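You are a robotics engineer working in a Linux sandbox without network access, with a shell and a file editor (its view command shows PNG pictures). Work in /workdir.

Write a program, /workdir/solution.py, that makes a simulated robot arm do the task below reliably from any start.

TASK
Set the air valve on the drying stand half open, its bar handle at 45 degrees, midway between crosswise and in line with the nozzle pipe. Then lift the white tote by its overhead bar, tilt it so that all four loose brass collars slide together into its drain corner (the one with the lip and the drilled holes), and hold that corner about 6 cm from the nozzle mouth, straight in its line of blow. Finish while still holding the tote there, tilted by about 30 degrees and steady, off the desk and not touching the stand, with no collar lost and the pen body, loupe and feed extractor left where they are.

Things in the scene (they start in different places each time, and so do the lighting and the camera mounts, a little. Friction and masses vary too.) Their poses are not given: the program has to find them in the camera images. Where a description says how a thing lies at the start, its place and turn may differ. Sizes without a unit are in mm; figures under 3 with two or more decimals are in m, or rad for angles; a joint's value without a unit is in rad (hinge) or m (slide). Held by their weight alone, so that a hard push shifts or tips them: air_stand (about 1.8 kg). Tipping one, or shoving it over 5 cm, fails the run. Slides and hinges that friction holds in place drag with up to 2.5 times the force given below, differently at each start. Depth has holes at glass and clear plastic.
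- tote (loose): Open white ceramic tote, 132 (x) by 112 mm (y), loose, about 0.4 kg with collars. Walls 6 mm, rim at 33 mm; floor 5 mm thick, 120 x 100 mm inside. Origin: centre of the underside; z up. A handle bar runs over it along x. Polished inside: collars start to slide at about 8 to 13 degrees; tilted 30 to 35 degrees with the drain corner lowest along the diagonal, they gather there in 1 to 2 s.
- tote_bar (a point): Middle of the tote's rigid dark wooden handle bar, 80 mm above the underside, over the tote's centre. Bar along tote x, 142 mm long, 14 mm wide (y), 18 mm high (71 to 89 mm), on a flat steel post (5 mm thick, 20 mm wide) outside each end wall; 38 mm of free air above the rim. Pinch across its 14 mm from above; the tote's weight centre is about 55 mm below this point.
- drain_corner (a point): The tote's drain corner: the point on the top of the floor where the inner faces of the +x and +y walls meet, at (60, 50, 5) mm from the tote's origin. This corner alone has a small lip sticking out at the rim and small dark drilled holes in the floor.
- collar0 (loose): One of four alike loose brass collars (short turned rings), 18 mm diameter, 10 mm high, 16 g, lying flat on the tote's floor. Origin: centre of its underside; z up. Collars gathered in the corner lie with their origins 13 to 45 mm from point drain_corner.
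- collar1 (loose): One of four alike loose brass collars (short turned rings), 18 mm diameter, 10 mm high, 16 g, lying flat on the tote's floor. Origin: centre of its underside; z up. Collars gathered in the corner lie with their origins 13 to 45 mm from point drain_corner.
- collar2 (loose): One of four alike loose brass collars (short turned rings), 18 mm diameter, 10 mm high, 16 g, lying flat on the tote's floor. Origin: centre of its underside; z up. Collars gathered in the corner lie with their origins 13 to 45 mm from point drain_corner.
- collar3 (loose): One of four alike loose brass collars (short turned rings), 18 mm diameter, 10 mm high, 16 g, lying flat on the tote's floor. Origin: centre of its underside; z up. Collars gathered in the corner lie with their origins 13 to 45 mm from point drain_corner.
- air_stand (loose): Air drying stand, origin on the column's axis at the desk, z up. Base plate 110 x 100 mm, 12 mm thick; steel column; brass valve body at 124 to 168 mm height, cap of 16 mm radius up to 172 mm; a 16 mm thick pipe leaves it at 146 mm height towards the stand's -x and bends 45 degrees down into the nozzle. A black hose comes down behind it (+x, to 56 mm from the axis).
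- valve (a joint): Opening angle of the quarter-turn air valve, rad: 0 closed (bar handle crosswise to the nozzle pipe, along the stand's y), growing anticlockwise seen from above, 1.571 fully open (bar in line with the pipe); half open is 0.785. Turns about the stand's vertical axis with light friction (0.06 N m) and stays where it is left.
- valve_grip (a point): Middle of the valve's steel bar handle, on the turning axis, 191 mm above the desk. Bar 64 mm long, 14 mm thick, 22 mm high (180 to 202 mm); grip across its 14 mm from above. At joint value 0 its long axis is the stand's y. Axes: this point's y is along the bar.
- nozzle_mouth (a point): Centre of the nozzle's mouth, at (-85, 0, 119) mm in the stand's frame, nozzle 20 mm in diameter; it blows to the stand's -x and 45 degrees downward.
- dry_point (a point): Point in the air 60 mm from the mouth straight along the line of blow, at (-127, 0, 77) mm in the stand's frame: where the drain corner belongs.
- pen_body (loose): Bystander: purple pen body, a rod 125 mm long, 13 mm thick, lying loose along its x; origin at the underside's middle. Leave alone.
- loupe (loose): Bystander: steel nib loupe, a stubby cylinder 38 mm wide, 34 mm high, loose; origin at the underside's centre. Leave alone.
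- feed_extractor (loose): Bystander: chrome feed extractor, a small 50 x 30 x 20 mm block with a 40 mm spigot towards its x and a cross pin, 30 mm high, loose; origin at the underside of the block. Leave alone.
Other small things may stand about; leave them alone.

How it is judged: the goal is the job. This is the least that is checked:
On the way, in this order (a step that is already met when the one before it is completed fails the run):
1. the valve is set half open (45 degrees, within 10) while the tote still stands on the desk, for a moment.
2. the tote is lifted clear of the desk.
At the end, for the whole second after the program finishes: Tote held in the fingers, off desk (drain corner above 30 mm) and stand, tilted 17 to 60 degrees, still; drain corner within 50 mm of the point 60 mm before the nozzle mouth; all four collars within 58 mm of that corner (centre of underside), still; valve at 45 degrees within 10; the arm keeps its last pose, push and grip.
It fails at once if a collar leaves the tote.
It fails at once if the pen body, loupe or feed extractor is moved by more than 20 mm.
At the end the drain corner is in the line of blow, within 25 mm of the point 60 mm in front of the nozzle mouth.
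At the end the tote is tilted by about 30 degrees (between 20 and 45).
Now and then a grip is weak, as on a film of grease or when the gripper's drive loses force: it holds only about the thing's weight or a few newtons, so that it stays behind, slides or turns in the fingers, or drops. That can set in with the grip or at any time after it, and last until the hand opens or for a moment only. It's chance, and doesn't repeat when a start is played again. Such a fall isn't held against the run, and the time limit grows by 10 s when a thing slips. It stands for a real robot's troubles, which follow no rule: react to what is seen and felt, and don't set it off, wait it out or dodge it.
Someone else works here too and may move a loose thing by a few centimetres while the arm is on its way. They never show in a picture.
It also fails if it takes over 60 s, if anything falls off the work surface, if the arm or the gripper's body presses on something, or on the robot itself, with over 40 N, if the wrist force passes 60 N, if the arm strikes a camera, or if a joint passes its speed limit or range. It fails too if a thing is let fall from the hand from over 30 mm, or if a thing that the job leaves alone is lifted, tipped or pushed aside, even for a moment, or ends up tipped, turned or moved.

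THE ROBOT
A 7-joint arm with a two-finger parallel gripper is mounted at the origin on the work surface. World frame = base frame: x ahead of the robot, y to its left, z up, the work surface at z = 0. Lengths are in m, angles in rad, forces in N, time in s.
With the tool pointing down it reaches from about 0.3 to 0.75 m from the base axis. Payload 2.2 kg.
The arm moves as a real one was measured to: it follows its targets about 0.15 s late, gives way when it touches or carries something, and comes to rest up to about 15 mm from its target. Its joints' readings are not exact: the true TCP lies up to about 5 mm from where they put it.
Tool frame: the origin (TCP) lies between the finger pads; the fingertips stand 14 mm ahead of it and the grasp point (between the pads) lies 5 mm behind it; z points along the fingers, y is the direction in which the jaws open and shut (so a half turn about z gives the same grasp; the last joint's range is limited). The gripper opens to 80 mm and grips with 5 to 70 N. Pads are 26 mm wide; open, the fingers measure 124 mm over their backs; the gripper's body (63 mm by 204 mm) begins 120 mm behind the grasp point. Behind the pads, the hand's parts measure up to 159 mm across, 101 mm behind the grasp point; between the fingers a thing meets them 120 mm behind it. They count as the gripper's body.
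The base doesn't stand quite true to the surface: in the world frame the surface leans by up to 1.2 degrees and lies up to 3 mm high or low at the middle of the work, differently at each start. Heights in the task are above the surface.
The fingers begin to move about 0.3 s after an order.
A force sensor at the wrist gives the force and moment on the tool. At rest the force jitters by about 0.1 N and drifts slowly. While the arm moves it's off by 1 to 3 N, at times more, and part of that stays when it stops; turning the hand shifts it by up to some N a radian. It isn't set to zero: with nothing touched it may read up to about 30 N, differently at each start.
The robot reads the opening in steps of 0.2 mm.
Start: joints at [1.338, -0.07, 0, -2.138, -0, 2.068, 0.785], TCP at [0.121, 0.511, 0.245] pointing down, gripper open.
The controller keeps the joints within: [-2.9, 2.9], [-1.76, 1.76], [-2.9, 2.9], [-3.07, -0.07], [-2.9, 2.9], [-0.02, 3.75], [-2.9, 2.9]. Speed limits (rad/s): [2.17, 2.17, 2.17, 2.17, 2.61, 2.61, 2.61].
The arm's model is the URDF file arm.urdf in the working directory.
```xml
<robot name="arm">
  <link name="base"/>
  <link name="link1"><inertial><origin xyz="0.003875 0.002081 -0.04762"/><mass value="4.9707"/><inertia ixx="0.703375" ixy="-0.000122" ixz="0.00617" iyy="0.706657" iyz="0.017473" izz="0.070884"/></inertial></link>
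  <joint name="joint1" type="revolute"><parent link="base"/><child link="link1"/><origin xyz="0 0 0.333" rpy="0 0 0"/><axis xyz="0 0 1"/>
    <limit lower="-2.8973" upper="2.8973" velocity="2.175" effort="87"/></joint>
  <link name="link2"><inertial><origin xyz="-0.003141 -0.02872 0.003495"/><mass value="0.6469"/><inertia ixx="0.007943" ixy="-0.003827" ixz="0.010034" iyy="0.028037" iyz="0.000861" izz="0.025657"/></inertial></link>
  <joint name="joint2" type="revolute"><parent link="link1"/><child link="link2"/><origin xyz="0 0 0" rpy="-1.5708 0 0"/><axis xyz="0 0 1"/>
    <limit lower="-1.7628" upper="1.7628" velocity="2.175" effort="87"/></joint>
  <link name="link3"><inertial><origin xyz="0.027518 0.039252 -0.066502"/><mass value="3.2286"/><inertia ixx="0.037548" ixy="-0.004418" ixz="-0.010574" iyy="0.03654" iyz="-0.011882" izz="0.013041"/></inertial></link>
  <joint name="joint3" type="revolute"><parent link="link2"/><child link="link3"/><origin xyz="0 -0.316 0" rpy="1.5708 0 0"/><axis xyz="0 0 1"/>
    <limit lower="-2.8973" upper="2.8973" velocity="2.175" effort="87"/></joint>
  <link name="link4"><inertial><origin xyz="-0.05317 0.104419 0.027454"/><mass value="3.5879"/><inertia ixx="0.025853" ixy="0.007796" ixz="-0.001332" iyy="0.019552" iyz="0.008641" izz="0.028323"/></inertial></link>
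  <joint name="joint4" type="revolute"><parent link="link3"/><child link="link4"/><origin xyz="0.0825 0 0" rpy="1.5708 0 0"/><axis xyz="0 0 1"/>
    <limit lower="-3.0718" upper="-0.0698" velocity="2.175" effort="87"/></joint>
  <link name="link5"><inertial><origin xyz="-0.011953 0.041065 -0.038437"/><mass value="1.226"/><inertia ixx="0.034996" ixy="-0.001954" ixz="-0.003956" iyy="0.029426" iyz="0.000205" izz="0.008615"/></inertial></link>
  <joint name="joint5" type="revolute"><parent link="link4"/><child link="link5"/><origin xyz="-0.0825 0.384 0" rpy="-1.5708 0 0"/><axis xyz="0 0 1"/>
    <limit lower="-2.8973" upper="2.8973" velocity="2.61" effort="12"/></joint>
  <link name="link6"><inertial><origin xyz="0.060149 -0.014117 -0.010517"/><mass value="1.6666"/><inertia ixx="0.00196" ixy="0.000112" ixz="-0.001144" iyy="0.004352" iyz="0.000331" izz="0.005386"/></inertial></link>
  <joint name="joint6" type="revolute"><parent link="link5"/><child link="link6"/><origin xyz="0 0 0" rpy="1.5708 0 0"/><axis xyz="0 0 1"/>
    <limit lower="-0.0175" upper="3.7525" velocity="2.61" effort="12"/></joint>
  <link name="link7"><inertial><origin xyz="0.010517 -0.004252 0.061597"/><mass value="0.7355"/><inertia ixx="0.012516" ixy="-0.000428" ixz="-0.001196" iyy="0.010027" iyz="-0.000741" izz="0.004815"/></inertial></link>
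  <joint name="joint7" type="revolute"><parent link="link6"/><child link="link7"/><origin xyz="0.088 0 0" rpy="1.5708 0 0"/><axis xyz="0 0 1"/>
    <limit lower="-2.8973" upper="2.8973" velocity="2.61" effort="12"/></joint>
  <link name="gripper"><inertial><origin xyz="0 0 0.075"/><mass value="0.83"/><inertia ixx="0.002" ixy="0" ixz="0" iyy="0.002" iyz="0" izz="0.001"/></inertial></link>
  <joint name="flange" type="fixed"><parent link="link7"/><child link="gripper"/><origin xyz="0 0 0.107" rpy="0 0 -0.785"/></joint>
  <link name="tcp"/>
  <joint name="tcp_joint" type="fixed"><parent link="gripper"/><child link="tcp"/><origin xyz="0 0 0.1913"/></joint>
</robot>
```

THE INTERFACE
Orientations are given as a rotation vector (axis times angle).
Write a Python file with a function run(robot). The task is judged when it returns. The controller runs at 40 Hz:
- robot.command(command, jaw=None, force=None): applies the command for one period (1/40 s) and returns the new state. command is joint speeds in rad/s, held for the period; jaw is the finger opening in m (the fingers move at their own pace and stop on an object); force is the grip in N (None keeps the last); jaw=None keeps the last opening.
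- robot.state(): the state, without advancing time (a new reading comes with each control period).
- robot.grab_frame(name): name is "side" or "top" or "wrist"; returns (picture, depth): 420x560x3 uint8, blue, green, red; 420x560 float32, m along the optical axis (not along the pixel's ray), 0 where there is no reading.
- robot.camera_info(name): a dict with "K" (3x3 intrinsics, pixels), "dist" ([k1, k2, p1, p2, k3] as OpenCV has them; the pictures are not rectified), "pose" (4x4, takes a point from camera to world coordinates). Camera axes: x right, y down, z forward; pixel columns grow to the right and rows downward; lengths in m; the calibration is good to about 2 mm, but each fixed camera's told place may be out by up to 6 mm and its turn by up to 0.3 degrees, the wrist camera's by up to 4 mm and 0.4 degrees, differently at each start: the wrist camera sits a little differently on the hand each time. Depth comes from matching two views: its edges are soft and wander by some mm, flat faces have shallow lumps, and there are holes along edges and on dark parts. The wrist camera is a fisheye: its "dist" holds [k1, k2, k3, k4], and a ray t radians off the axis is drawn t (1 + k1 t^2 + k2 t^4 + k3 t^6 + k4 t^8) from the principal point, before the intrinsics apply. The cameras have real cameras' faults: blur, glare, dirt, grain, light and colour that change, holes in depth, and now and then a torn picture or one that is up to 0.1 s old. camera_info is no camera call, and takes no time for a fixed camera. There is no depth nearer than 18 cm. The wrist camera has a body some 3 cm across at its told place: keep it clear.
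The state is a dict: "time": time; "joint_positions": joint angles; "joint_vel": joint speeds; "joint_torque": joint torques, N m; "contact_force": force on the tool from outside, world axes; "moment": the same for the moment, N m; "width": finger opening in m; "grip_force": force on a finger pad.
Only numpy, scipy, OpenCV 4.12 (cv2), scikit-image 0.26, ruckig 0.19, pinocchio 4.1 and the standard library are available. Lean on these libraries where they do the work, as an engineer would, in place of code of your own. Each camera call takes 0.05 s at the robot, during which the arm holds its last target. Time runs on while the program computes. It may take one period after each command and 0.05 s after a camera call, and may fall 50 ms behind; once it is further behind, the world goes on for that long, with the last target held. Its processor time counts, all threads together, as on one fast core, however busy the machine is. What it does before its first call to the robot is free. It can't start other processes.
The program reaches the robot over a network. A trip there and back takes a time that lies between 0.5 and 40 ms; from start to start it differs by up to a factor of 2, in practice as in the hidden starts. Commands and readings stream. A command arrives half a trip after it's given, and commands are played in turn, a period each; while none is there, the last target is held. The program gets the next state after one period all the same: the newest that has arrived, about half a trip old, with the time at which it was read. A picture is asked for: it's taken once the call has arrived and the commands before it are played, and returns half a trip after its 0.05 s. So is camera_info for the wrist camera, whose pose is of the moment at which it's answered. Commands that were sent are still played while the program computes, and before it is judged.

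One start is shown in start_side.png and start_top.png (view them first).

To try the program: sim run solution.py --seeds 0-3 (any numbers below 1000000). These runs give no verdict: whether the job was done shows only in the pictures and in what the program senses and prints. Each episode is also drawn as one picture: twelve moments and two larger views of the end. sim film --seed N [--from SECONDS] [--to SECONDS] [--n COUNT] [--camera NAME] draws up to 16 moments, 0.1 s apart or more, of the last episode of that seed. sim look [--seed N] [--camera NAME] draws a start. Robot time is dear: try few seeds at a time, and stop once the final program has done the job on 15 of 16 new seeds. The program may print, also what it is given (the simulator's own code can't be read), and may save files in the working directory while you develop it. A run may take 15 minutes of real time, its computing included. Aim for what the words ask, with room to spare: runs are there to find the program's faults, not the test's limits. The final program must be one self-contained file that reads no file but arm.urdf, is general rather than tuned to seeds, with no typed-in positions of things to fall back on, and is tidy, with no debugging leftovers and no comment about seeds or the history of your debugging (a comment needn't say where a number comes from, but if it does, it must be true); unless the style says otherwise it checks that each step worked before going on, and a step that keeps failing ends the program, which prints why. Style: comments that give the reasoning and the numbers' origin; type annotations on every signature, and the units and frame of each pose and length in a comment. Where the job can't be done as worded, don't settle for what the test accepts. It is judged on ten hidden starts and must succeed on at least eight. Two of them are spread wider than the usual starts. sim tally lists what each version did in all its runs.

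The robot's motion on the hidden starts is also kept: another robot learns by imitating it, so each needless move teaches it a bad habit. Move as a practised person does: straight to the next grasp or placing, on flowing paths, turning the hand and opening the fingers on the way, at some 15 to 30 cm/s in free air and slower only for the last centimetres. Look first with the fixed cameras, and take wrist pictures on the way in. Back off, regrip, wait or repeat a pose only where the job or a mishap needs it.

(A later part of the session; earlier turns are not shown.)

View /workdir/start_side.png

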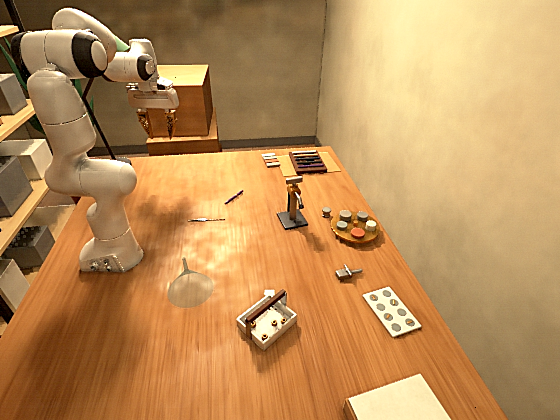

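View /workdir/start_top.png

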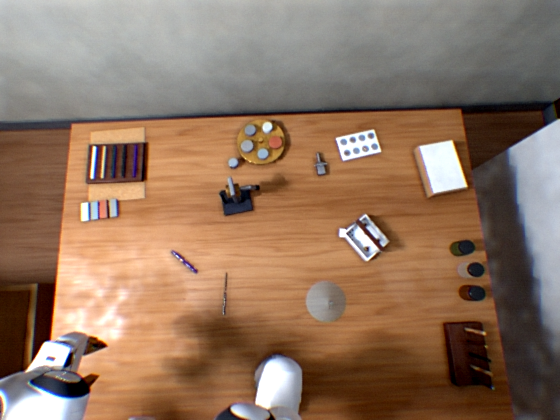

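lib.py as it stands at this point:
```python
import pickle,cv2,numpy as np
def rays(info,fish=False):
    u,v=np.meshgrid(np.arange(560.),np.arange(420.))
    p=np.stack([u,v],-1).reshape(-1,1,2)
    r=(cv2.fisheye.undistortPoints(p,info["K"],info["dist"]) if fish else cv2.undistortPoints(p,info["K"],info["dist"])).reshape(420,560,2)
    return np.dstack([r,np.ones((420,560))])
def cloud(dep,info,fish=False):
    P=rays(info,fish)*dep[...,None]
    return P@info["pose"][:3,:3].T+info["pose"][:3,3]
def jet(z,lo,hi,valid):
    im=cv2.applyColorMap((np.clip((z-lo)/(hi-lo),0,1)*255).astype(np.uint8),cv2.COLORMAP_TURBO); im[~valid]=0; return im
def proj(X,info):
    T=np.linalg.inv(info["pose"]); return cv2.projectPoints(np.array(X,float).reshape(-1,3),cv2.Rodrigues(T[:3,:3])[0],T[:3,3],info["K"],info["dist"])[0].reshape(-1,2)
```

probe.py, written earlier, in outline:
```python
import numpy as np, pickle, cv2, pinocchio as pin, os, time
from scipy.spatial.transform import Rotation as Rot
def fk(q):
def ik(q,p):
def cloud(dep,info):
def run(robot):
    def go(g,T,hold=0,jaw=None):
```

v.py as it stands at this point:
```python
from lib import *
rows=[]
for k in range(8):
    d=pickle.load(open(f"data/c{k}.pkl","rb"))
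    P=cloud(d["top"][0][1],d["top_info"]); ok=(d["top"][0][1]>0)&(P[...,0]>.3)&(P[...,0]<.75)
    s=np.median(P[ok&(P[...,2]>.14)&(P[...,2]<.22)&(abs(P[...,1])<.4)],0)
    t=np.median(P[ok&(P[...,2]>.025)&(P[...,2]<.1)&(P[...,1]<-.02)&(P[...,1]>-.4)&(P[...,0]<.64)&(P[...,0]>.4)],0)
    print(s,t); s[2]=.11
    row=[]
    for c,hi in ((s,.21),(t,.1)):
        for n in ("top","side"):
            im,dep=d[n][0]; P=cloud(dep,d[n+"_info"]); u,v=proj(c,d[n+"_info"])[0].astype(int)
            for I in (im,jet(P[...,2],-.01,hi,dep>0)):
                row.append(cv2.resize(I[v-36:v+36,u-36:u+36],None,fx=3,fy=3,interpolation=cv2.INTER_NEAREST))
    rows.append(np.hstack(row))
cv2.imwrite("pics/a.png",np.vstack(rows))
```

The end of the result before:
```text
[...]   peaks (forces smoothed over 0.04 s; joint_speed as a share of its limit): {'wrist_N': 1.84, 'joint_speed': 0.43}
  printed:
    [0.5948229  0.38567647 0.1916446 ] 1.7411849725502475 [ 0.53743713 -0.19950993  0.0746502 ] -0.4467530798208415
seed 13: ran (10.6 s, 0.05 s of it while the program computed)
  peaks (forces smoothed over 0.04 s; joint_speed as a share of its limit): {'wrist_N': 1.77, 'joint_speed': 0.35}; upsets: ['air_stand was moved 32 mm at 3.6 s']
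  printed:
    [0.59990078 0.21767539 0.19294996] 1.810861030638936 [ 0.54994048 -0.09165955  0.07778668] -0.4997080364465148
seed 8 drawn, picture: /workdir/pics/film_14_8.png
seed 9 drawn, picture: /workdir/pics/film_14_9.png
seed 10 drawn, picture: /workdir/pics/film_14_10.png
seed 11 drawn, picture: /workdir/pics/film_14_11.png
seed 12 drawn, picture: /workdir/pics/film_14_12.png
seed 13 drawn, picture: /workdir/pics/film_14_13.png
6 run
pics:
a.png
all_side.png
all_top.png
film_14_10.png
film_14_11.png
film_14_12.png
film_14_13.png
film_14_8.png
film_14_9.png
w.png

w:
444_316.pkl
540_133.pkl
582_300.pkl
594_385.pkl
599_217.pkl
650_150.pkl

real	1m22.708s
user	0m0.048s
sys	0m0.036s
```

```bash
cd /workdir; cat > v.py <<'E'
from lib import *
import glob
from probe import fk
np.set_printoptions(precision=4,suppress=True,linewidth=160)
rows=[]
for f in sorted(glob.glob("w/*.pkl")):
    d=pickle.load(open(f,"rb"));row=[]
    for (tag,(im,dep),info,s0,s1),hi in zip(d["w"][1:],(.21,.21,.1,.1)):
        P=cloud(dep,info,True)
        row+= [im[110:330,130:390],jet(P[...,2],-.01,hi,dep>0)[110:330,130:390]]
    rows.append(np.hstack(row))
    print(np.linalg.inv(fk(s1["joint_positions"]))@info["pose"])
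cv2.imwrite("pics/a.png",np.vstack(rows))
L=d["log"]
for i in range(0,len(L),6):
    q,s=L[i];print(i,round(s["time"],3),fk(q)[:3,3],(fk(s["joint_positions"])[:3,3]-fk(q)[:3,3])*1000,(s["joint_positions"]-q),s["contact_force"].round(1),round(s["width"],4))
E
python v.py
```

View /workdir/pics/a.png

View /workdir/pics/film_14_13.png

```text
[[ 0.0008 -0.9711 -0.2387  0.0699]
 [ 1.      0.0008 -0.      0.0152]
 [ 0.0002 -0.2387  0.9711 -0.1708]
 [ 0.      0.      0.      1.    ]]
[[ 0.0008 -0.9711 -0.2387  0.0699]
 [ 1.      0.0008 -0.      0.0152]
 [ 0.0002 -0.2387  0.9711 -0.1708]
 [ 0.      0.      0.      1.    ]]
[[ 0.0008 -0.9711 -0.2387  0.0699]
 [ 1.      0.0008 -0.      0.0152]
 [ 0.0002 -0.2387  0.9711 -0.1708]
 [ 0.      0.      0.      1.    ]]
[[ 0.0008 -0.9711 -0.2387  0.0699]
 [ 1.      0.0008 -0.      0.0153]
 [ 0.0002 -0.2387  0.9711 -0.1708]
 [ 0.      0.      0.      1.    ]]
[[ 0.0008 -0.9711 -0.2387  0.0699]
 [ 1.      0.0008 -0.      0.0152]
 [ 0.0002 -0.2387  0.9711 -0.1709]
 [ 0.      0.      0.      1.    ]]
[[ 0.0008 -0.9711 -0.2387  0.0698]
 [ 1.      0.0008 -0.      0.0152]
 [ 0.0002 -0.2387  0.9711 -0.1709]
 [ 0.      0.      0.      1.    ]]
0 0.275 [0.1209 0.51   0.2444] [-0.009   0.0037 -0.0032] [ 0.      0.0013  0.      0.0018  0.     -0.0021 -0.    ] [-2.6 -1.8 -3.5] 0.0804
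6 0.425 [0.1233 0.5084 0.2447] [-2.3601  1.6011 -0.2497] [ 0.0026  0.0044  0.0024  0.0048  0.0002 -0.0019  0.0018] [-2.6 -1.8 -3.5] 0.0804
12 0.575 [0.1344 0.5008 0.2458] [-12.7054   8.9462  -1.4656] [ 0.0154  0.019   0.012   0.0184  0.0014 -0.001   0.0103] [-3.4 -1.5 -3.4] 0.0804
18 0.725 [0.1585 0.4845 0.2484] [-27.2622  21.9817  -4.9051] [0.0371 0.0471 0.0242 0.0414 0.0049 0.002  0.0291] [-4.  -1.1 -4.1] 0.0801
24 0.875 [0.1965 0.4587 0.2523] [-40.6506  36.5379  -8.9471] [0.0609 0.0722 0.0354 0.0578 0.0125 0.009  0.0466] [-3.4 -0.1 -3.7] 0.0799
30 1.025 [0.2474 0.4241 0.2577] [-51.2308  47.7771 -10.2397] [0.0853 0.0711 0.0433 0.05   0.0191 0.0184 0.0577] [-3.2 -0.6 -3.8] 0.0799
36 1.175 [0.3082 0.3829 0.2641] [-59.497   53.1957  -9.8633] [0.1075 0.0399 0.0461 0.0147 0.0186 0.0253 0.0681] [-3.  -1.9 -4. ] 0.0799
42 1.325 [0.3746 0.3378 0.271 ] [-65.0621  54.0008  -9.8357] [ 0.1232 -0.0144  0.0409 -0.0447  0.0082  0.0384  0.0756] [-2.3 -0.9 -3.8] 0.0799
48 1.475 [0.4419 0.2921 0.2781] [-69.2182  49.4738  -9.9902] [ 0.1321 -0.0862  0.0256 -0.125  -0.0119  0.0627  0.0772] [-2.3 -0.6 -5.3] 0.0799
54 1.625 [0.505  0.2492 0.2847] [-68.8609  41.301   -5.114 ] [ 0.1384 -0.1548  0.0017 -0.1961 -0.0407  0.0874  0.0724] [-3.2 -3.5 -2.8] 0.0799
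60 1.775 [0.5596 0.2121 0.2904] [-61.3344  30.7858  -2.5059] [ 0.1417 -0.1851 -0.0241 -0.2393 -0.0678  0.1127  0.0619] [-2.5 -3.8 -3.5] 0.0799
66 1.925 [0.6022 0.1832 0.2949] [-49.3679  21.8239  -2.8524] [ 0.1367 -0.1763 -0.0468 -0.2469 -0.0636  0.128   0.0412] [-1.4 -2.9 -3.4] 0.0799
72 2.075 [0.6309 0.1637 0.2979] [-33.6345  11.4666  -3.5203] [ 0.1255 -0.1422 -0.0699 -0.2179 -0.0437  0.1242  0.0196] [-1.8 -2.3 -3.6] 0.0799
78 2.225 [0.646  0.1534 0.2995] [-18.2191   3.2022  -3.6211] [ 0.1007 -0.0962 -0.075  -0.1606 -0.0241  0.102   0.0086] [-1.6 -2.6 -2.9] 0.0799
84 2.375 [0.6507 0.1503 0.3   ] [-5.4232 -2.7735 -3.3555] [ 0.0746 -0.0503 -0.0711 -0.0942 -0.0109  0.0716  0.0026] [-2.3 -2.5 -2.8] 0.0799
90 2.525 [0.6509 0.1502 0.3   ] [ 1.0506 -4.02   -2.8424] [ 0.0461 -0.0226 -0.0501 -0.0493 -0.0054  0.0482 -0.0006] [-2.7 -2.6 -3.6] 0.0799
96 2.675 [0.6509 0.1502 0.3   ] [ 1.5499 -2.0529 -1.8657] [ 0.0241 -0.0164 -0.0251 -0.035  -0.0054  0.0374 -0.0006] [-3.  -2.4 -3.4] 0.0799
102 2.825 [0.6509 0.1502 0.3   ] [ 1.1651 -1.4896 -1.0486] [ 0.0195 -0.0164 -0.0194 -0.0322 -0.0054  0.0337 -0.0006] [-3.2 -2.4 -3.6] 0.0799
108 3.083 [0.6509 0.1502 0.3   ] [ 0.9879 -1.422  -1.0351] [ 0.023  -0.0162 -0.0237 -0.032  -0.0037  0.0329 -0.0016] [-3.1 -2.4 -3.7] 0.0799
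114 3.233 [0.6509 0.1502 0.2924] [ 0.923  -1.1699  6.4644] [ 0.0418 -0.0156 -0.0476 -0.0132  0.0055  0.0134 -0.0067] [-3.  -2.2 -3.5] 0.0799
120 3.383 [0.6509 0.1502 0.2711] [ 0.1301  0.0906 23.9585] [ 0.044  -0.0147 -0.052   0.0342  0.0124 -0.0391 -0.0104] [-2.9 -2.6 -2.2] 0.0799
126 3.533 [0.6509 0.1502 0.2532] [-4.2707 -0.3124 22.9974] [ 0.0391 -0.0065 -0.0483  0.0502  0.0179 -0.0725 -0.0135] [-3.9 -3.  -3.2] 0.0692
132 3.683 [0.6509 0.1502 0.25  ] [-4.3132  0.0767  2.6522] [ 0.033   0.0095 -0.0417  0.0245  0.0221 -0.0405 -0.016 ] [-3.4 -2.9 -5.5] 0.0543
138 3.833 [0.6509 0.1502 0.25  ] [-3.4388  0.8003 -4.1045] [ 0.0217  0.0139 -0.0279  0.014   0.02   -0.0236 -0.016 ] [-3.2 -2.9 -3.9] 0.0502
144 3.983 [0.6509 0.1502 0.25  ] [-2.4734  1.2513 -3.7136] [ 0.0181  0.0136 -0.0239  0.014   0.0199 -0.0202 -0.016 ] [-2.9 -2.5 -3.9] 0.05
150 4.233 [0.6508 0.1501 0.25  ] [-2.3928  1.545  -3.706 ] [ 0.023   0.0139 -0.0294  0.0143  0.0223 -0.02   -0.0173] [-2.9 -2.4 -3.9] 0.05
156 4.383 [0.65   0.1478 0.2502] [-1.5781  3.7701 -3.9384] [ 0.0317  0.0186 -0.0363  0.0206  0.0248 -0.0217 -0.0171] [-3.  -2.1 -3.7] 0.05
162 4.533 [0.6473 0.1401 0.2508] [ 1.4838  9.7477 -4.4381] [ 0.0377  0.0333 -0.034   0.0411  0.0236 -0.0274 -0.0104] [-3.2 -2.1 -3.6] 0.0522
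168 4.683 [0.6421 0.1253 0.252 ] [ 7.7165 17.8734 -4.3954] [ 0.0445  0.0576 -0.0296  0.0767  0.0208 -0.0373  0.0052] [-2.6 -2.  -3.4] 0.0657
174 4.833 [0.6342 0.1027 0.2538] [12.9039 25.8612 -5.0397] [ 0.0525  0.0812 -0.0248  0.1093  0.0172 -0.0503  0.0304] [-2.6 -1.8 -3.8] 0.0785
180 4.983 [0.6237 0.0728 0.2561] [16.5767 33.3824 -5.2343] [ 0.0586  0.0973 -0.0171  0.131   0.014  -0.0616  0.0511] [-2.6 -2.5 -3.7] 0.0799
186 5.133 [0.6111 0.0368 0.259 ] [19.6227 39.7275 -5.0074] [ 0.0605  0.1043 -0.0055  0.1388  0.0122 -0.0653  0.065 ] [-3.4 -2.2 -3.2] 0.0799
192 5.283 [ 0.597  -0.0035  0.2622] [21.311  43.6812 -4.8721] [ 0.0621  0.1023  0.0034  0.133   0.0115 -0.0634  0.0752] [-2.4 -2.5 -4.1] 0.0799
198 5.433 [ 0.5821 -0.0457  0.2656] [21.452  44.7637 -4.7666] [ 0.0664  0.0925  0.0052  0.1167  0.012  -0.0577  0.0812] [-2.3 -2.1 -4.3] 0.0799
204 5.583 [ 0.5675 -0.0876  0.2689] [20.126  43.6813 -4.6055] [ 0.0698  0.077   0.0036  0.0941  0.0125 -0.0499  0.0834] [-2.7 -2.9 -3.4] 0.0799
210 5.733 [ 0.5538 -0.1266  0.272 ] [17.7188 40.62   -4.3695] [ 0.0709  0.0593 -0.0004  0.0699  0.0123 -0.0418  0.0813] [-2.5 -4.3 -3.6] 0.0799
216 5.883 [ 0.5418 -0.1608  0.2747] [14.6962 35.7504 -4.0632] [ 0.0689  0.0428 -0.0062  0.0487  0.0119 -0.0346  0.0748] [-2.6 -2.1 -4.1] 0.0799
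222 6.033 [ 0.5321 -0.1884  0.2769] [11.5067 29.4166 -3.6911] [ 0.0639  0.0304 -0.0129  0.0335  0.0116 -0.0293  0.0644] [-2.4 -2.6 -3.7] 0.0799
228 6.183 [ 0.5251 -0.2084  0.2785] [ 8.6763 21.9459 -3.3046] [ 0.0568  0.0233 -0.0199  0.0251  0.0117 -0.0251  0.0515] [-3.5 -2.5 -4.5] 0.0799
234 6.333 [ 0.5208 -0.2207  0.2795] [ 5.5007 13.7838 -3.3202] [ 0.0524  0.0201 -0.031   0.0206  0.0118 -0.0222  0.0372] [-3.5 -2.9 -3.9] 0.0799
240 6.483 [ 0.5188 -0.2263  0.2799] [ 2.3015  6.6236 -3.4524] [ 0.0507  0.0186 -0.0433  0.0183  0.0121 -0.0208  0.024 ] [-2.8 -3.2 -3.7] 0.0799
246 6.633 [ 0.5184 -0.2274  0.28  ] [ 0.6634  2.9376 -3.3294] [ 0.0459  0.0179 -0.046   0.0177  0.0126 -0.0205  0.0162] [-3.3 -2.2 -3.7] 0.0799
252 6.783 [ 0.5184 -0.2274  0.2766] [0.5917 2.7549 0.1687] [ 0.0422  0.0158 -0.0427  0.0243  0.0129 -0.0289  0.0146] [-3.1 -2.5 -3.9] 0.0799
258 6.933 [ 0.5184 -0.2274  0.2556] [ 0.6571  3.5209 20.4109] [ 0.0395  0.0025 -0.0387  0.0605  0.0123 -0.079   0.015 ] [-2.8 -2.7 -2.6] 0.0799
264 7.083 [ 0.5184 -0.2274  0.2244] [-1.5987  4.3672 37.8387] [ 0.0364 -0.0215 -0.0356  0.0773  0.0112 -0.1207  0.0158] [-2.8 -3.  -3.1] 0.0799
270 7.233 [ 0.5184 -0.2274  0.2034] [-3.8661  4.9743 26.6673] [ 0.0338 -0.0215 -0.0329  0.0497  0.0108 -0.0974  0.0157] [-3.3 -2.1 -4.5] 0.0799
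276 7.383 [ 0.5184 -0.2274  0.2   ] [-3.5635  4.6333  1.6402] [ 0.0307  0.0053 -0.0294  0.0176  0.0112 -0.0407  0.0151] [-3.2 -3.1 -5.4] 0.0799
282 7.533 [ 0.5184 -0.2274  0.2   ] [-1.6897  3.8022 -4.1547] [ 0.0238  0.0136 -0.0224  0.0117  0.0112 -0.0215  0.015 ] [-3.3 -2.6 -3.7] 0.0799
288 7.683 [ 0.5184 -0.2274  0.2   ] [-0.6544  3.2506 -3.4781] [ 0.0213  0.0133 -0.0201  0.0123  0.0112 -0.0185  0.0148] [-3.4 -2.5 -3.6] 0.0799
294 7.942 [ 0.5184 -0.2274  0.1994] [-0.5849  3.3187 -2.8432] [ 0.0241  0.0126 -0.0228  0.0131  0.0115 -0.0199  0.0146] [-3.2 -2.5 -3.7] 0.0799
300 8.092 [ 0.5184 -0.2274  0.1884] [-0.5621  3.3727  8.081 ] [ 0.028   0.0001 -0.0268  0.0266  0.0117 -0.046   0.0145] [-3.3 -2.6 -3.8] 0.0799
306 8.242 [ 0.5184 -0.2274  0.166 ] [-1.6035  3.8629 26.6878] [ 0.028  -0.0275 -0.0267  0.0419  0.0114 -0.0884  0.0147] [-2.4 -2.5 -2.5] 0.0779
312 8.392 [ 0.5184 -0.2274  0.1462] [-4.2204  4.8252 26.8594] [ 0.0269 -0.0379 -0.0256  0.0298  0.0112 -0.0886  0.0148] [-3.6 -2.6 -3.9] 0.0644
318 8.542 [ 0.5184 -0.2274  0.14  ] [-4.6753  4.8151  7.7624] [ 0.026  -0.0118 -0.0244  0.0118  0.0117 -0.0475  0.0144] [-4.  -3.2 -4. ] 0.0516
324 8.692 [ 0.5184 -0.2274  0.14  ] [-2.8389  3.9189 -3.0862] [ 0.0233  0.0084 -0.0216  0.0081  0.0118 -0.0219  0.0143] [-3.  -2.3 -4.8] 0.05
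330 8.842 [ 0.5184 -0.2274  0.14  ] [-1.6217  3.3686 -2.7327] [ 0.0217  0.0087 -0.0201  0.0086  0.0118 -0.018   0.0143] [-3.1 -2.4 -3.7] 0.05
```

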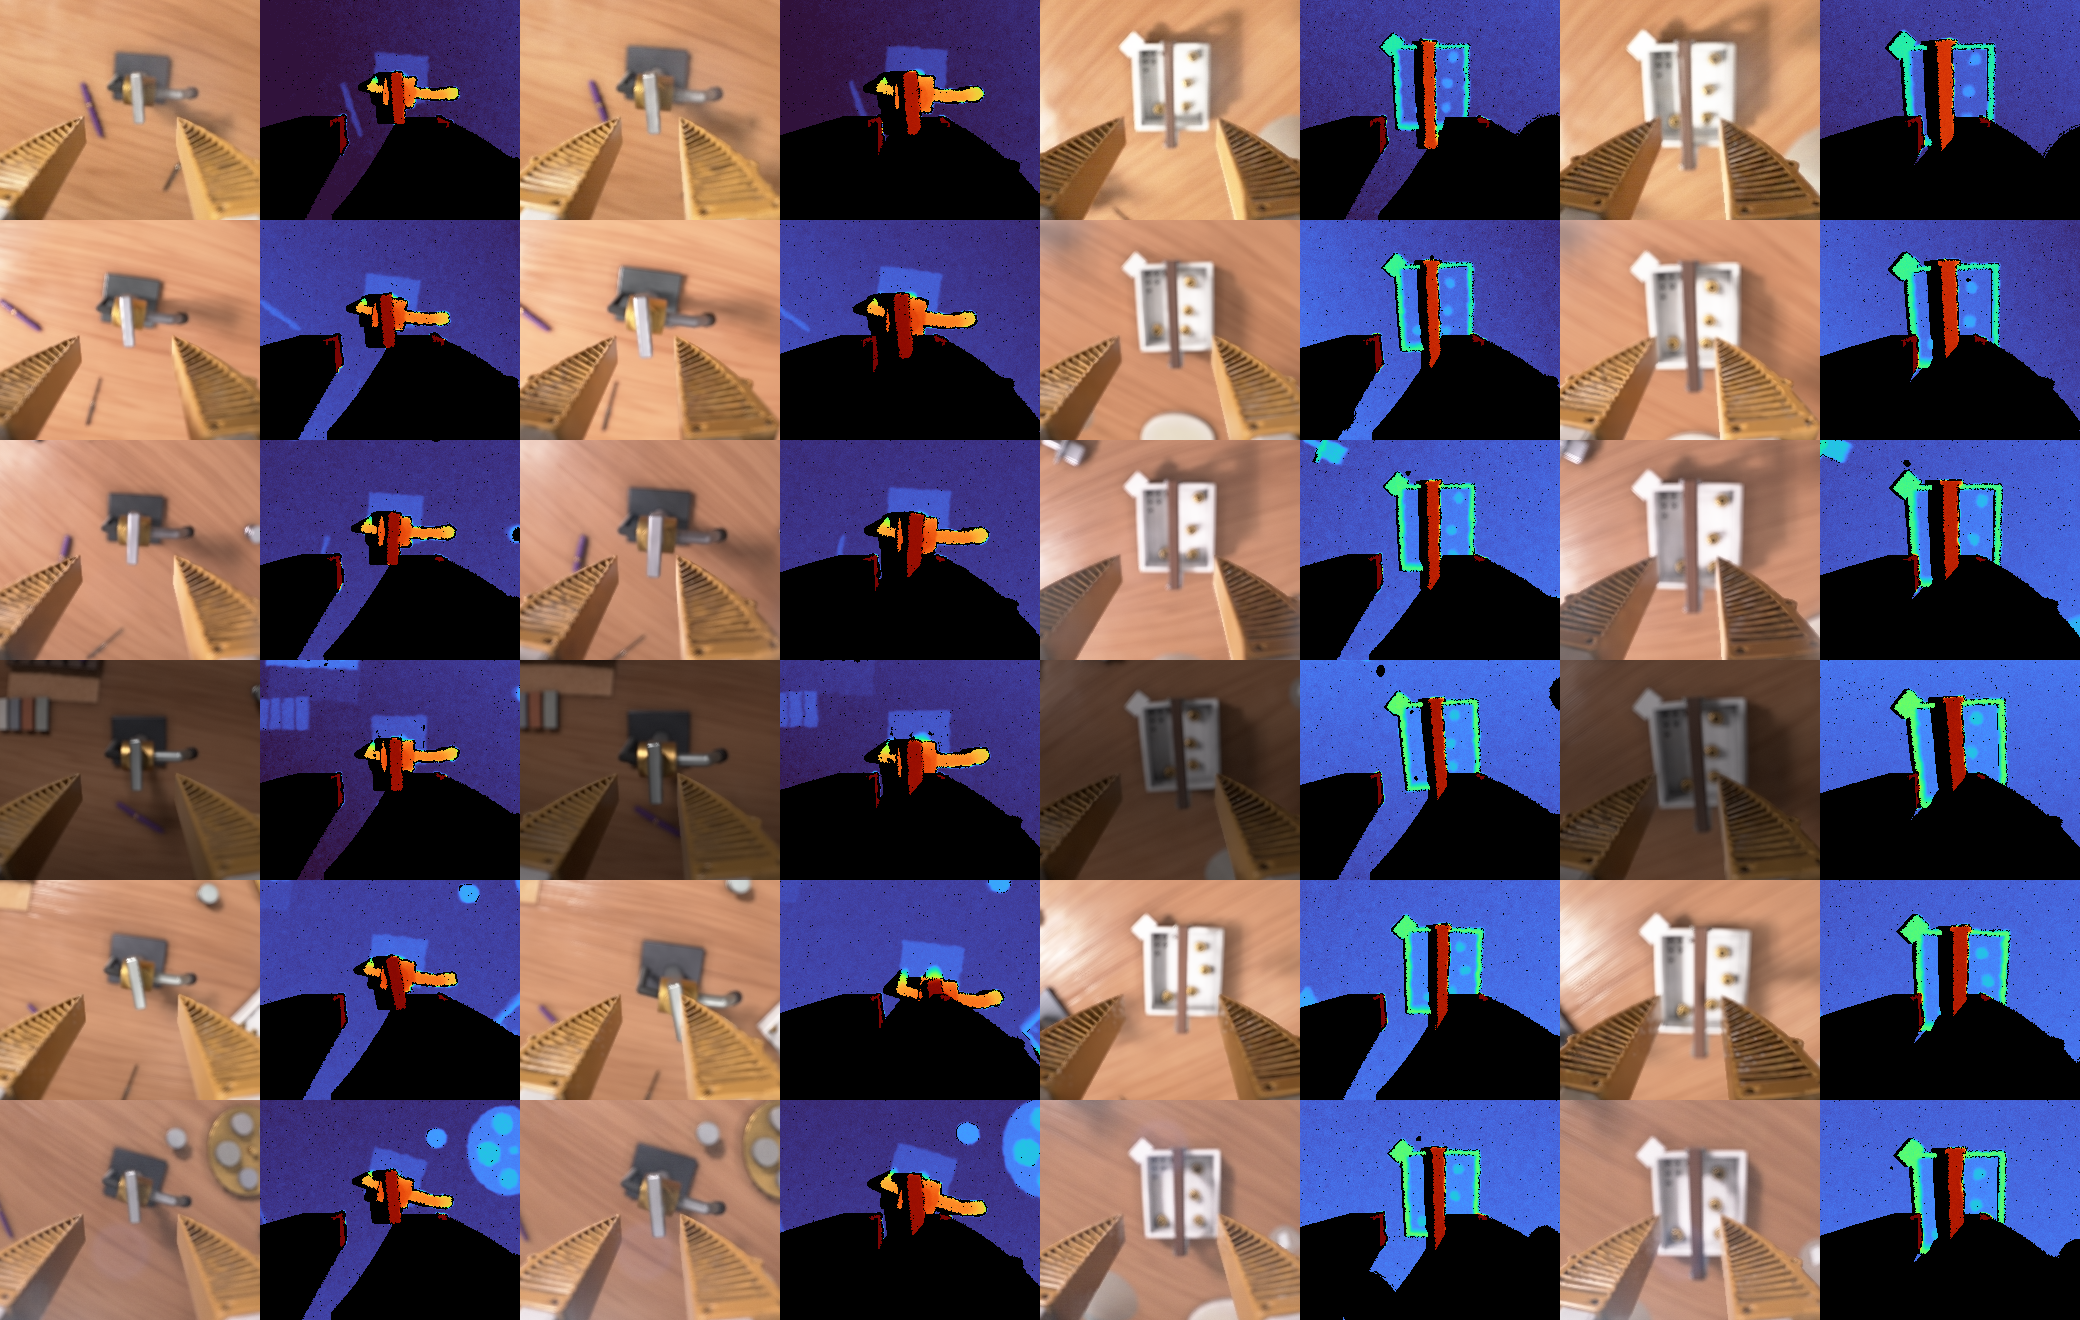

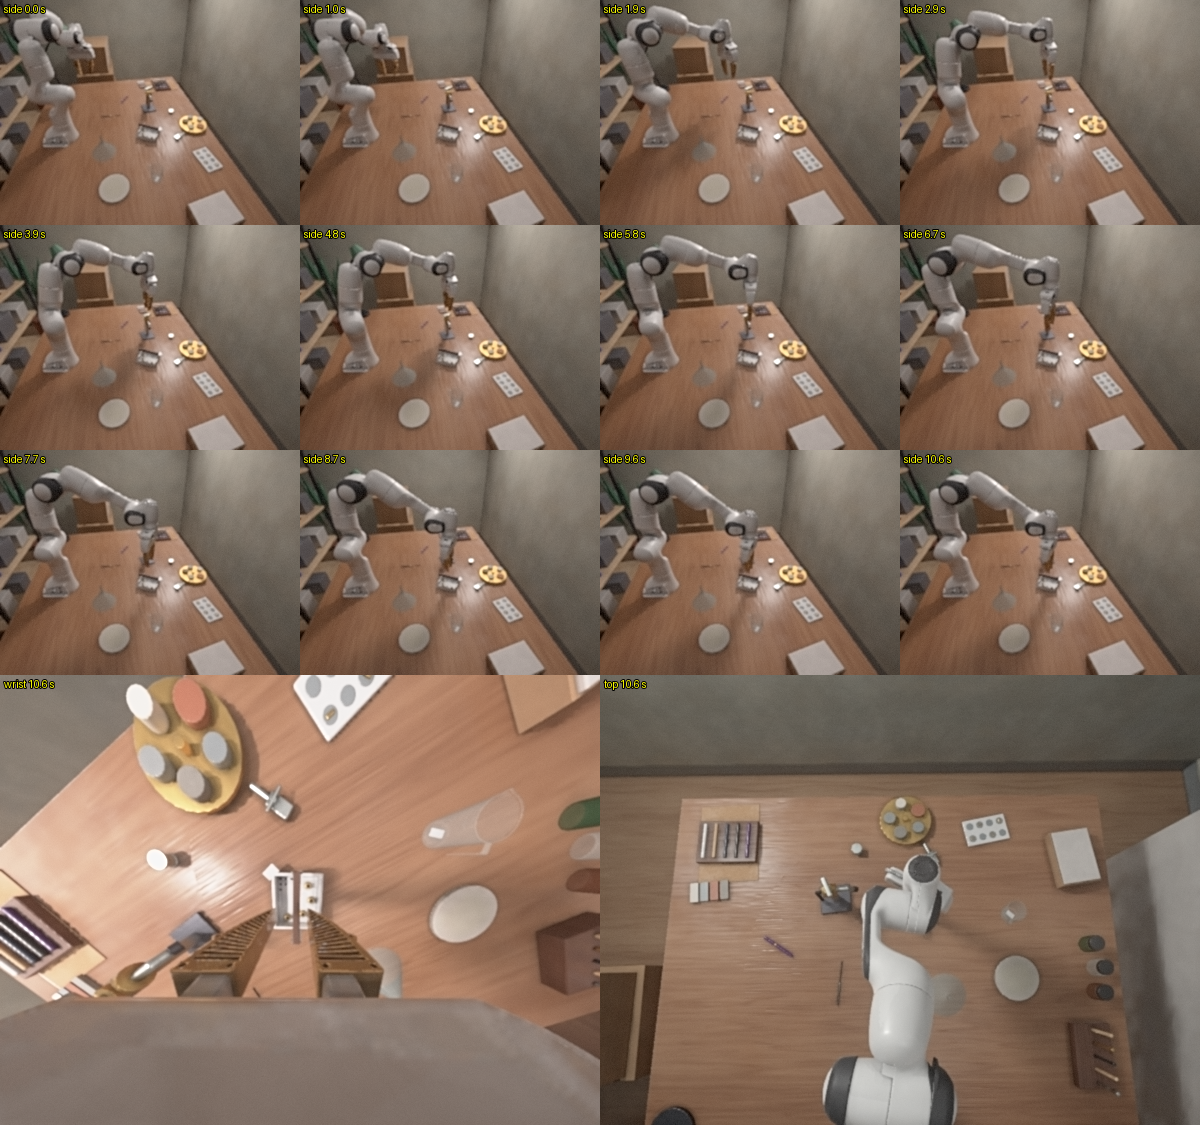

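```bash
cd /workdir; cat > v.py <<'E'
from lib import *
import glob
from scipy.optimize import least_squares
np.set_printoptions(precision=4,suppress=True,linewidth=160)
def box(P,c,h):
    q=abs(P-np.array(c)/1e3)-np.array(h)/1e3;return np.linalg.norm(np.maximum(q,0),axis=1)+np.minimum(q.max(1),0)
def cap(P,a,b,r):
    a=np.array(a)/1e3;b=np.array(b)/1e3;t=np.clip((P-a)@(b-a)/((b-a)@(b-a)),0,1);return np.linalg.norm(P-a-t[:,None]*(b-a),axis=1)-r/1e3
def rz(a): return np.array([[np.cos(a),-np.sin(a),0],[np.sin(a),np.cos(a),0],[0,0,1]])
def tote(P,x):
    L=(P-x[:3])@rz(x[3]);A=abs(L)
    return np.min([box(L,(0,0,80),(71,7,9)),box(A,(63,0,16.5),(3,56,16.5)),box(A,(0,53,16.5),(66,3,16.5)),box(L,(0,0,2.5),(66,56,2.5))],0)
def stand(P,x):
    L=(P-x[:3])@rz(x[3])
    return np.min([box(L@rz(x[4]),(0,0,191),(7,32,11)),box(L,(0,0,146),(20,20,22)),cap(L,(0,0,146),(-58,0,146),8),cap(L,(-58,0,146),(-80,0,124),9)],0)
S=[];T=[]
for f in sorted(glob.glob("w/*.pkl")):
    d=pickle.load(open(f,"rb"))
    for (tag,(im,dep),info,s0,s1) in d["w"][1:]:
        P=cloud(dep,info,True);ok=dep>.195;C=im[ok];P=P[ok]
        c,y=d[tag[0]];m=np.linalg.norm(P[:,:2]-c[:2],axis=1)<.14;P=P[m];C=C[m]
        if tag[0]=="s":
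            Q=P[P[:,2]>.11];r=least_squares(lambda x:stand(Q,x),np.r_[c[:2],0,y-.2,0],loss="cauchy",f_scale=.002,x_scale=[1,1,1,20,20])
        else:
            Q=P[P[:,2]>.02];r=least_squares(lambda x:tote(Q,x),np.r_[c[:2],0,y],loss="cauchy",f_scale=.002,x_scale=[1,1,1,20])
        print(f,tag,r.x,np.median(abs(r.fun)))
        if not(tag=="s25" and "599" in f):(S if tag[0]=="s" else T).append(((P-r.x[:3])@rz(r.x[3]),C))
def plot(P,a,b,lo,hi):
    im=np.zeros((720,720,3),np.uint8);o=(360,360 if b==1 else 680)
    for g in range(-120,240,20):
        cv2.line(im,(o[0]+3*g,0),(o[0]+3*g,720),(60,60,60) if g else (160,160,160));cv2.line(im,(0,o[1]-3*g),(720,o[1]-3*g),(60,60,60) if g else (160,160,160))
    P=P[np.argsort(P[:,2])];u=(o[0]+P[:,a]*3e3).astype(int);v=(o[1]-P[:,b]*3e3).astype(int);m=(u>=0)&(u<720)&(v>=0)&(v<720)
    im[v[m],u[m]]=jet(P[m,2][None],lo,hi,np.ones((1,m.sum()),bool))[0];return im
S=np.vstack([s[0] for s in S]);T=np.vstack([s[0] for s in T])
S=S[S[:,2]>.007];T=T[T[:,2]>.002]
cv2.imwrite("pics/a.png",np.vstack([np.hstack([plot(X,0,1,-.02,h),plot(X,0,2,-.02,h),plot(X,1,2,-.02,h)]) for X,h in((S,.21),(T,.1))]))
E
python v.py
```

View /workdir/pics/a.png

```text
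w/444_316.pkl s30 [ 0.4503  0.3131 -0.0066  1.8472  0.1185] 0.0009179172022256276
w/444_316.pkl s25 [ 0.4503  0.3139 -0.0064  1.8492  0.1161] 0.0007712684840278441
w/444_316.pkl t20 [ 0.4741 -0.1059 -0.0039 -0.6752] 0.0008049094986212479
w/444_316.pkl t14 [ 0.4767 -0.1076 -0.0037 -0.6776] 0.0006781331330719537
w/540_133.pkl s30 [0.5417 0.1376 0.0019 1.6882 0.2273] 0.0009095142399836876
w/540_133.pkl s25 [0.5419 0.1382 0.002  1.6874 0.2139] 0.0008469687986468848
w/540_133.pkl t20 [ 0.5467 -0.2987 -0.0007  0.5542] 0.0008391812819710976
w/540_133.pkl t14 [ 0.5452 -0.3007 -0.001   0.5577] 0.0007034816806498114
w/582_300.pkl s30 [0.587  0.301  0.0005 2.2028 0.0065] 0.0009025393683593785
w/582_300.pkl s25 [0.5874 0.302  0.0007 2.1989 0.0135] 0.0008299791978137938
w/582_300.pkl t20 [ 0.56   -0.2858  0.0015 -0.2758] 0.0007854723854725494
w/582_300.pkl t14 [ 0.564  -0.2869  0.0015 -0.2696] 0.0007045415228829608
w/594_385.pkl s30 [ 0.5915  0.3816 -0.0004  1.7578  0.0171] 0.0009801289946483526
w/594_385.pkl s25 [0.5916 0.3815 0.0002 1.7643 0.0496] 0.0008050224177044568
w/594_385.pkl t20 [ 0.5364 -0.2053  0.0039 -0.399 ] 0.0008816648749155236
w/594_385.pkl t14 [ 0.5376 -0.2063  0.0046 -0.3961] 0.0007871995052232683
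w/599_217.pkl s30 [0.6016 0.2127 0.0045 1.6906 0.3095] 0.0008863346655057051
w/599_217.pkl s25 [0.5843 0.1878 0.0044 1.7049 0.2052] 0.0010617762091618974
w/599_217.pkl t20 [ 0.5415 -0.0963  0.003  -0.5076] 0.0008059849663967452
w/599_217.pkl t14 [ 0.5402 -0.0956  0.0027 -0.492 ] 0.0007337975680315016
w/650_150.pkl s30 [ 0.6545  0.1518 -0.0002  1.945   0.3468] 0.0008549152602094108
w/650_150.pkl s25 [ 0.6547  0.1524 -0.0003  1.9464  0.3327] 0.0007538855241544257
w/650_150.pkl t20 [ 0.5164 -0.2278  0.0216  0.5109] 0.0011150691559229185
w/650_150.pkl t14 [ 0.5166 -0.2286  0.0211  0.5182] 0.001018635686156821
```

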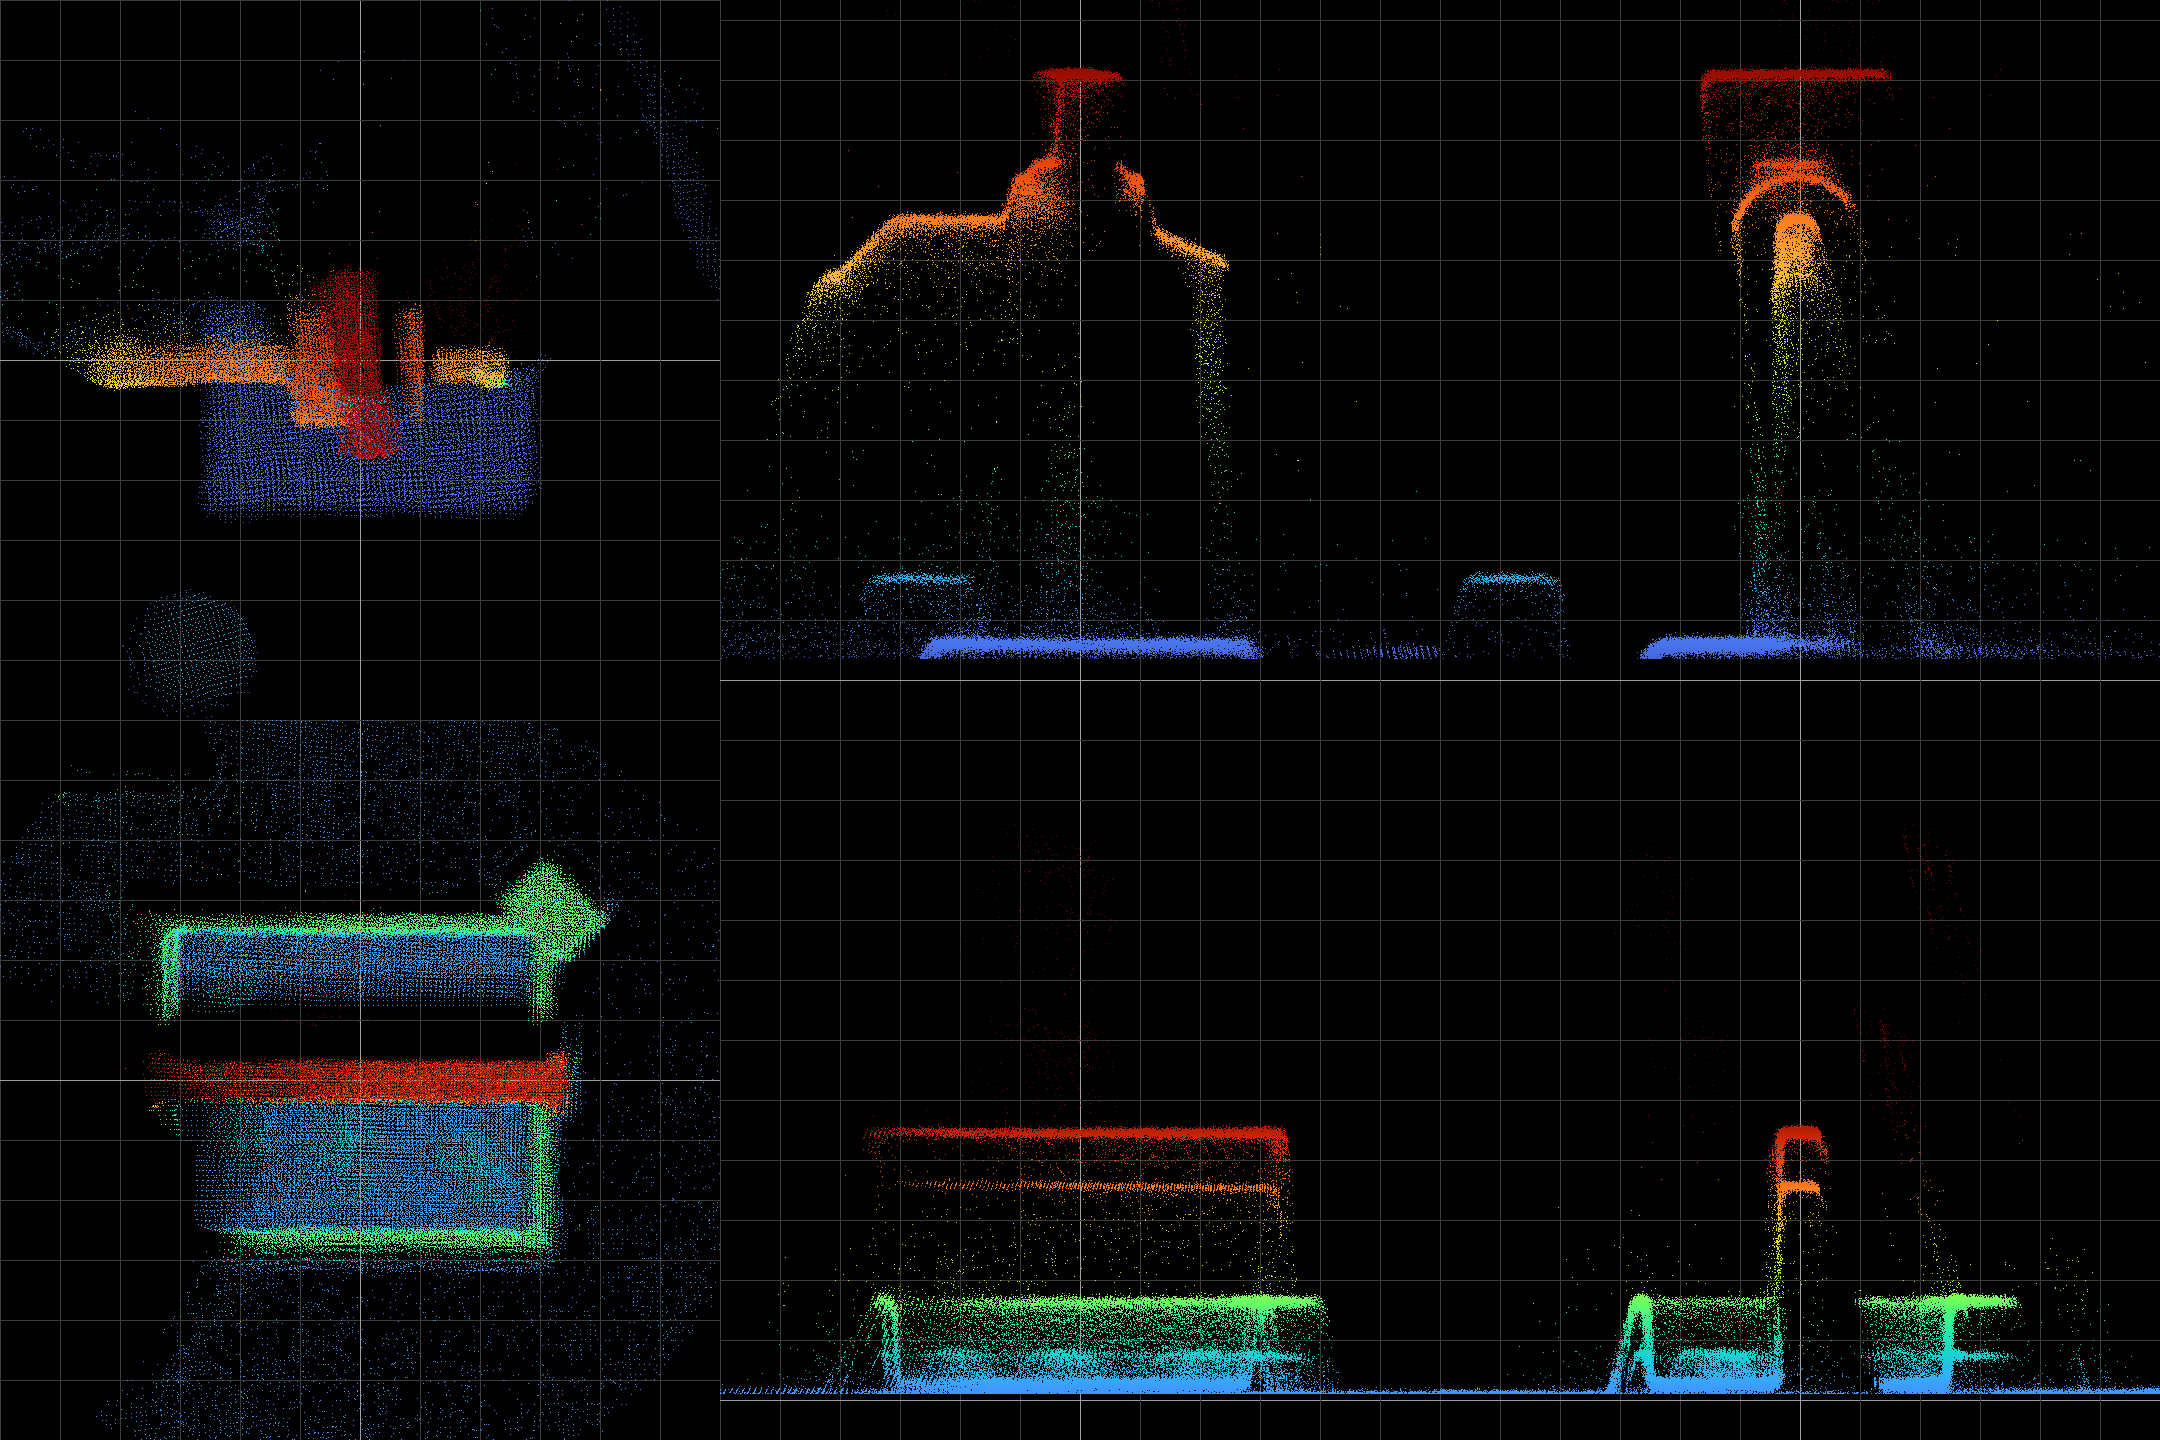

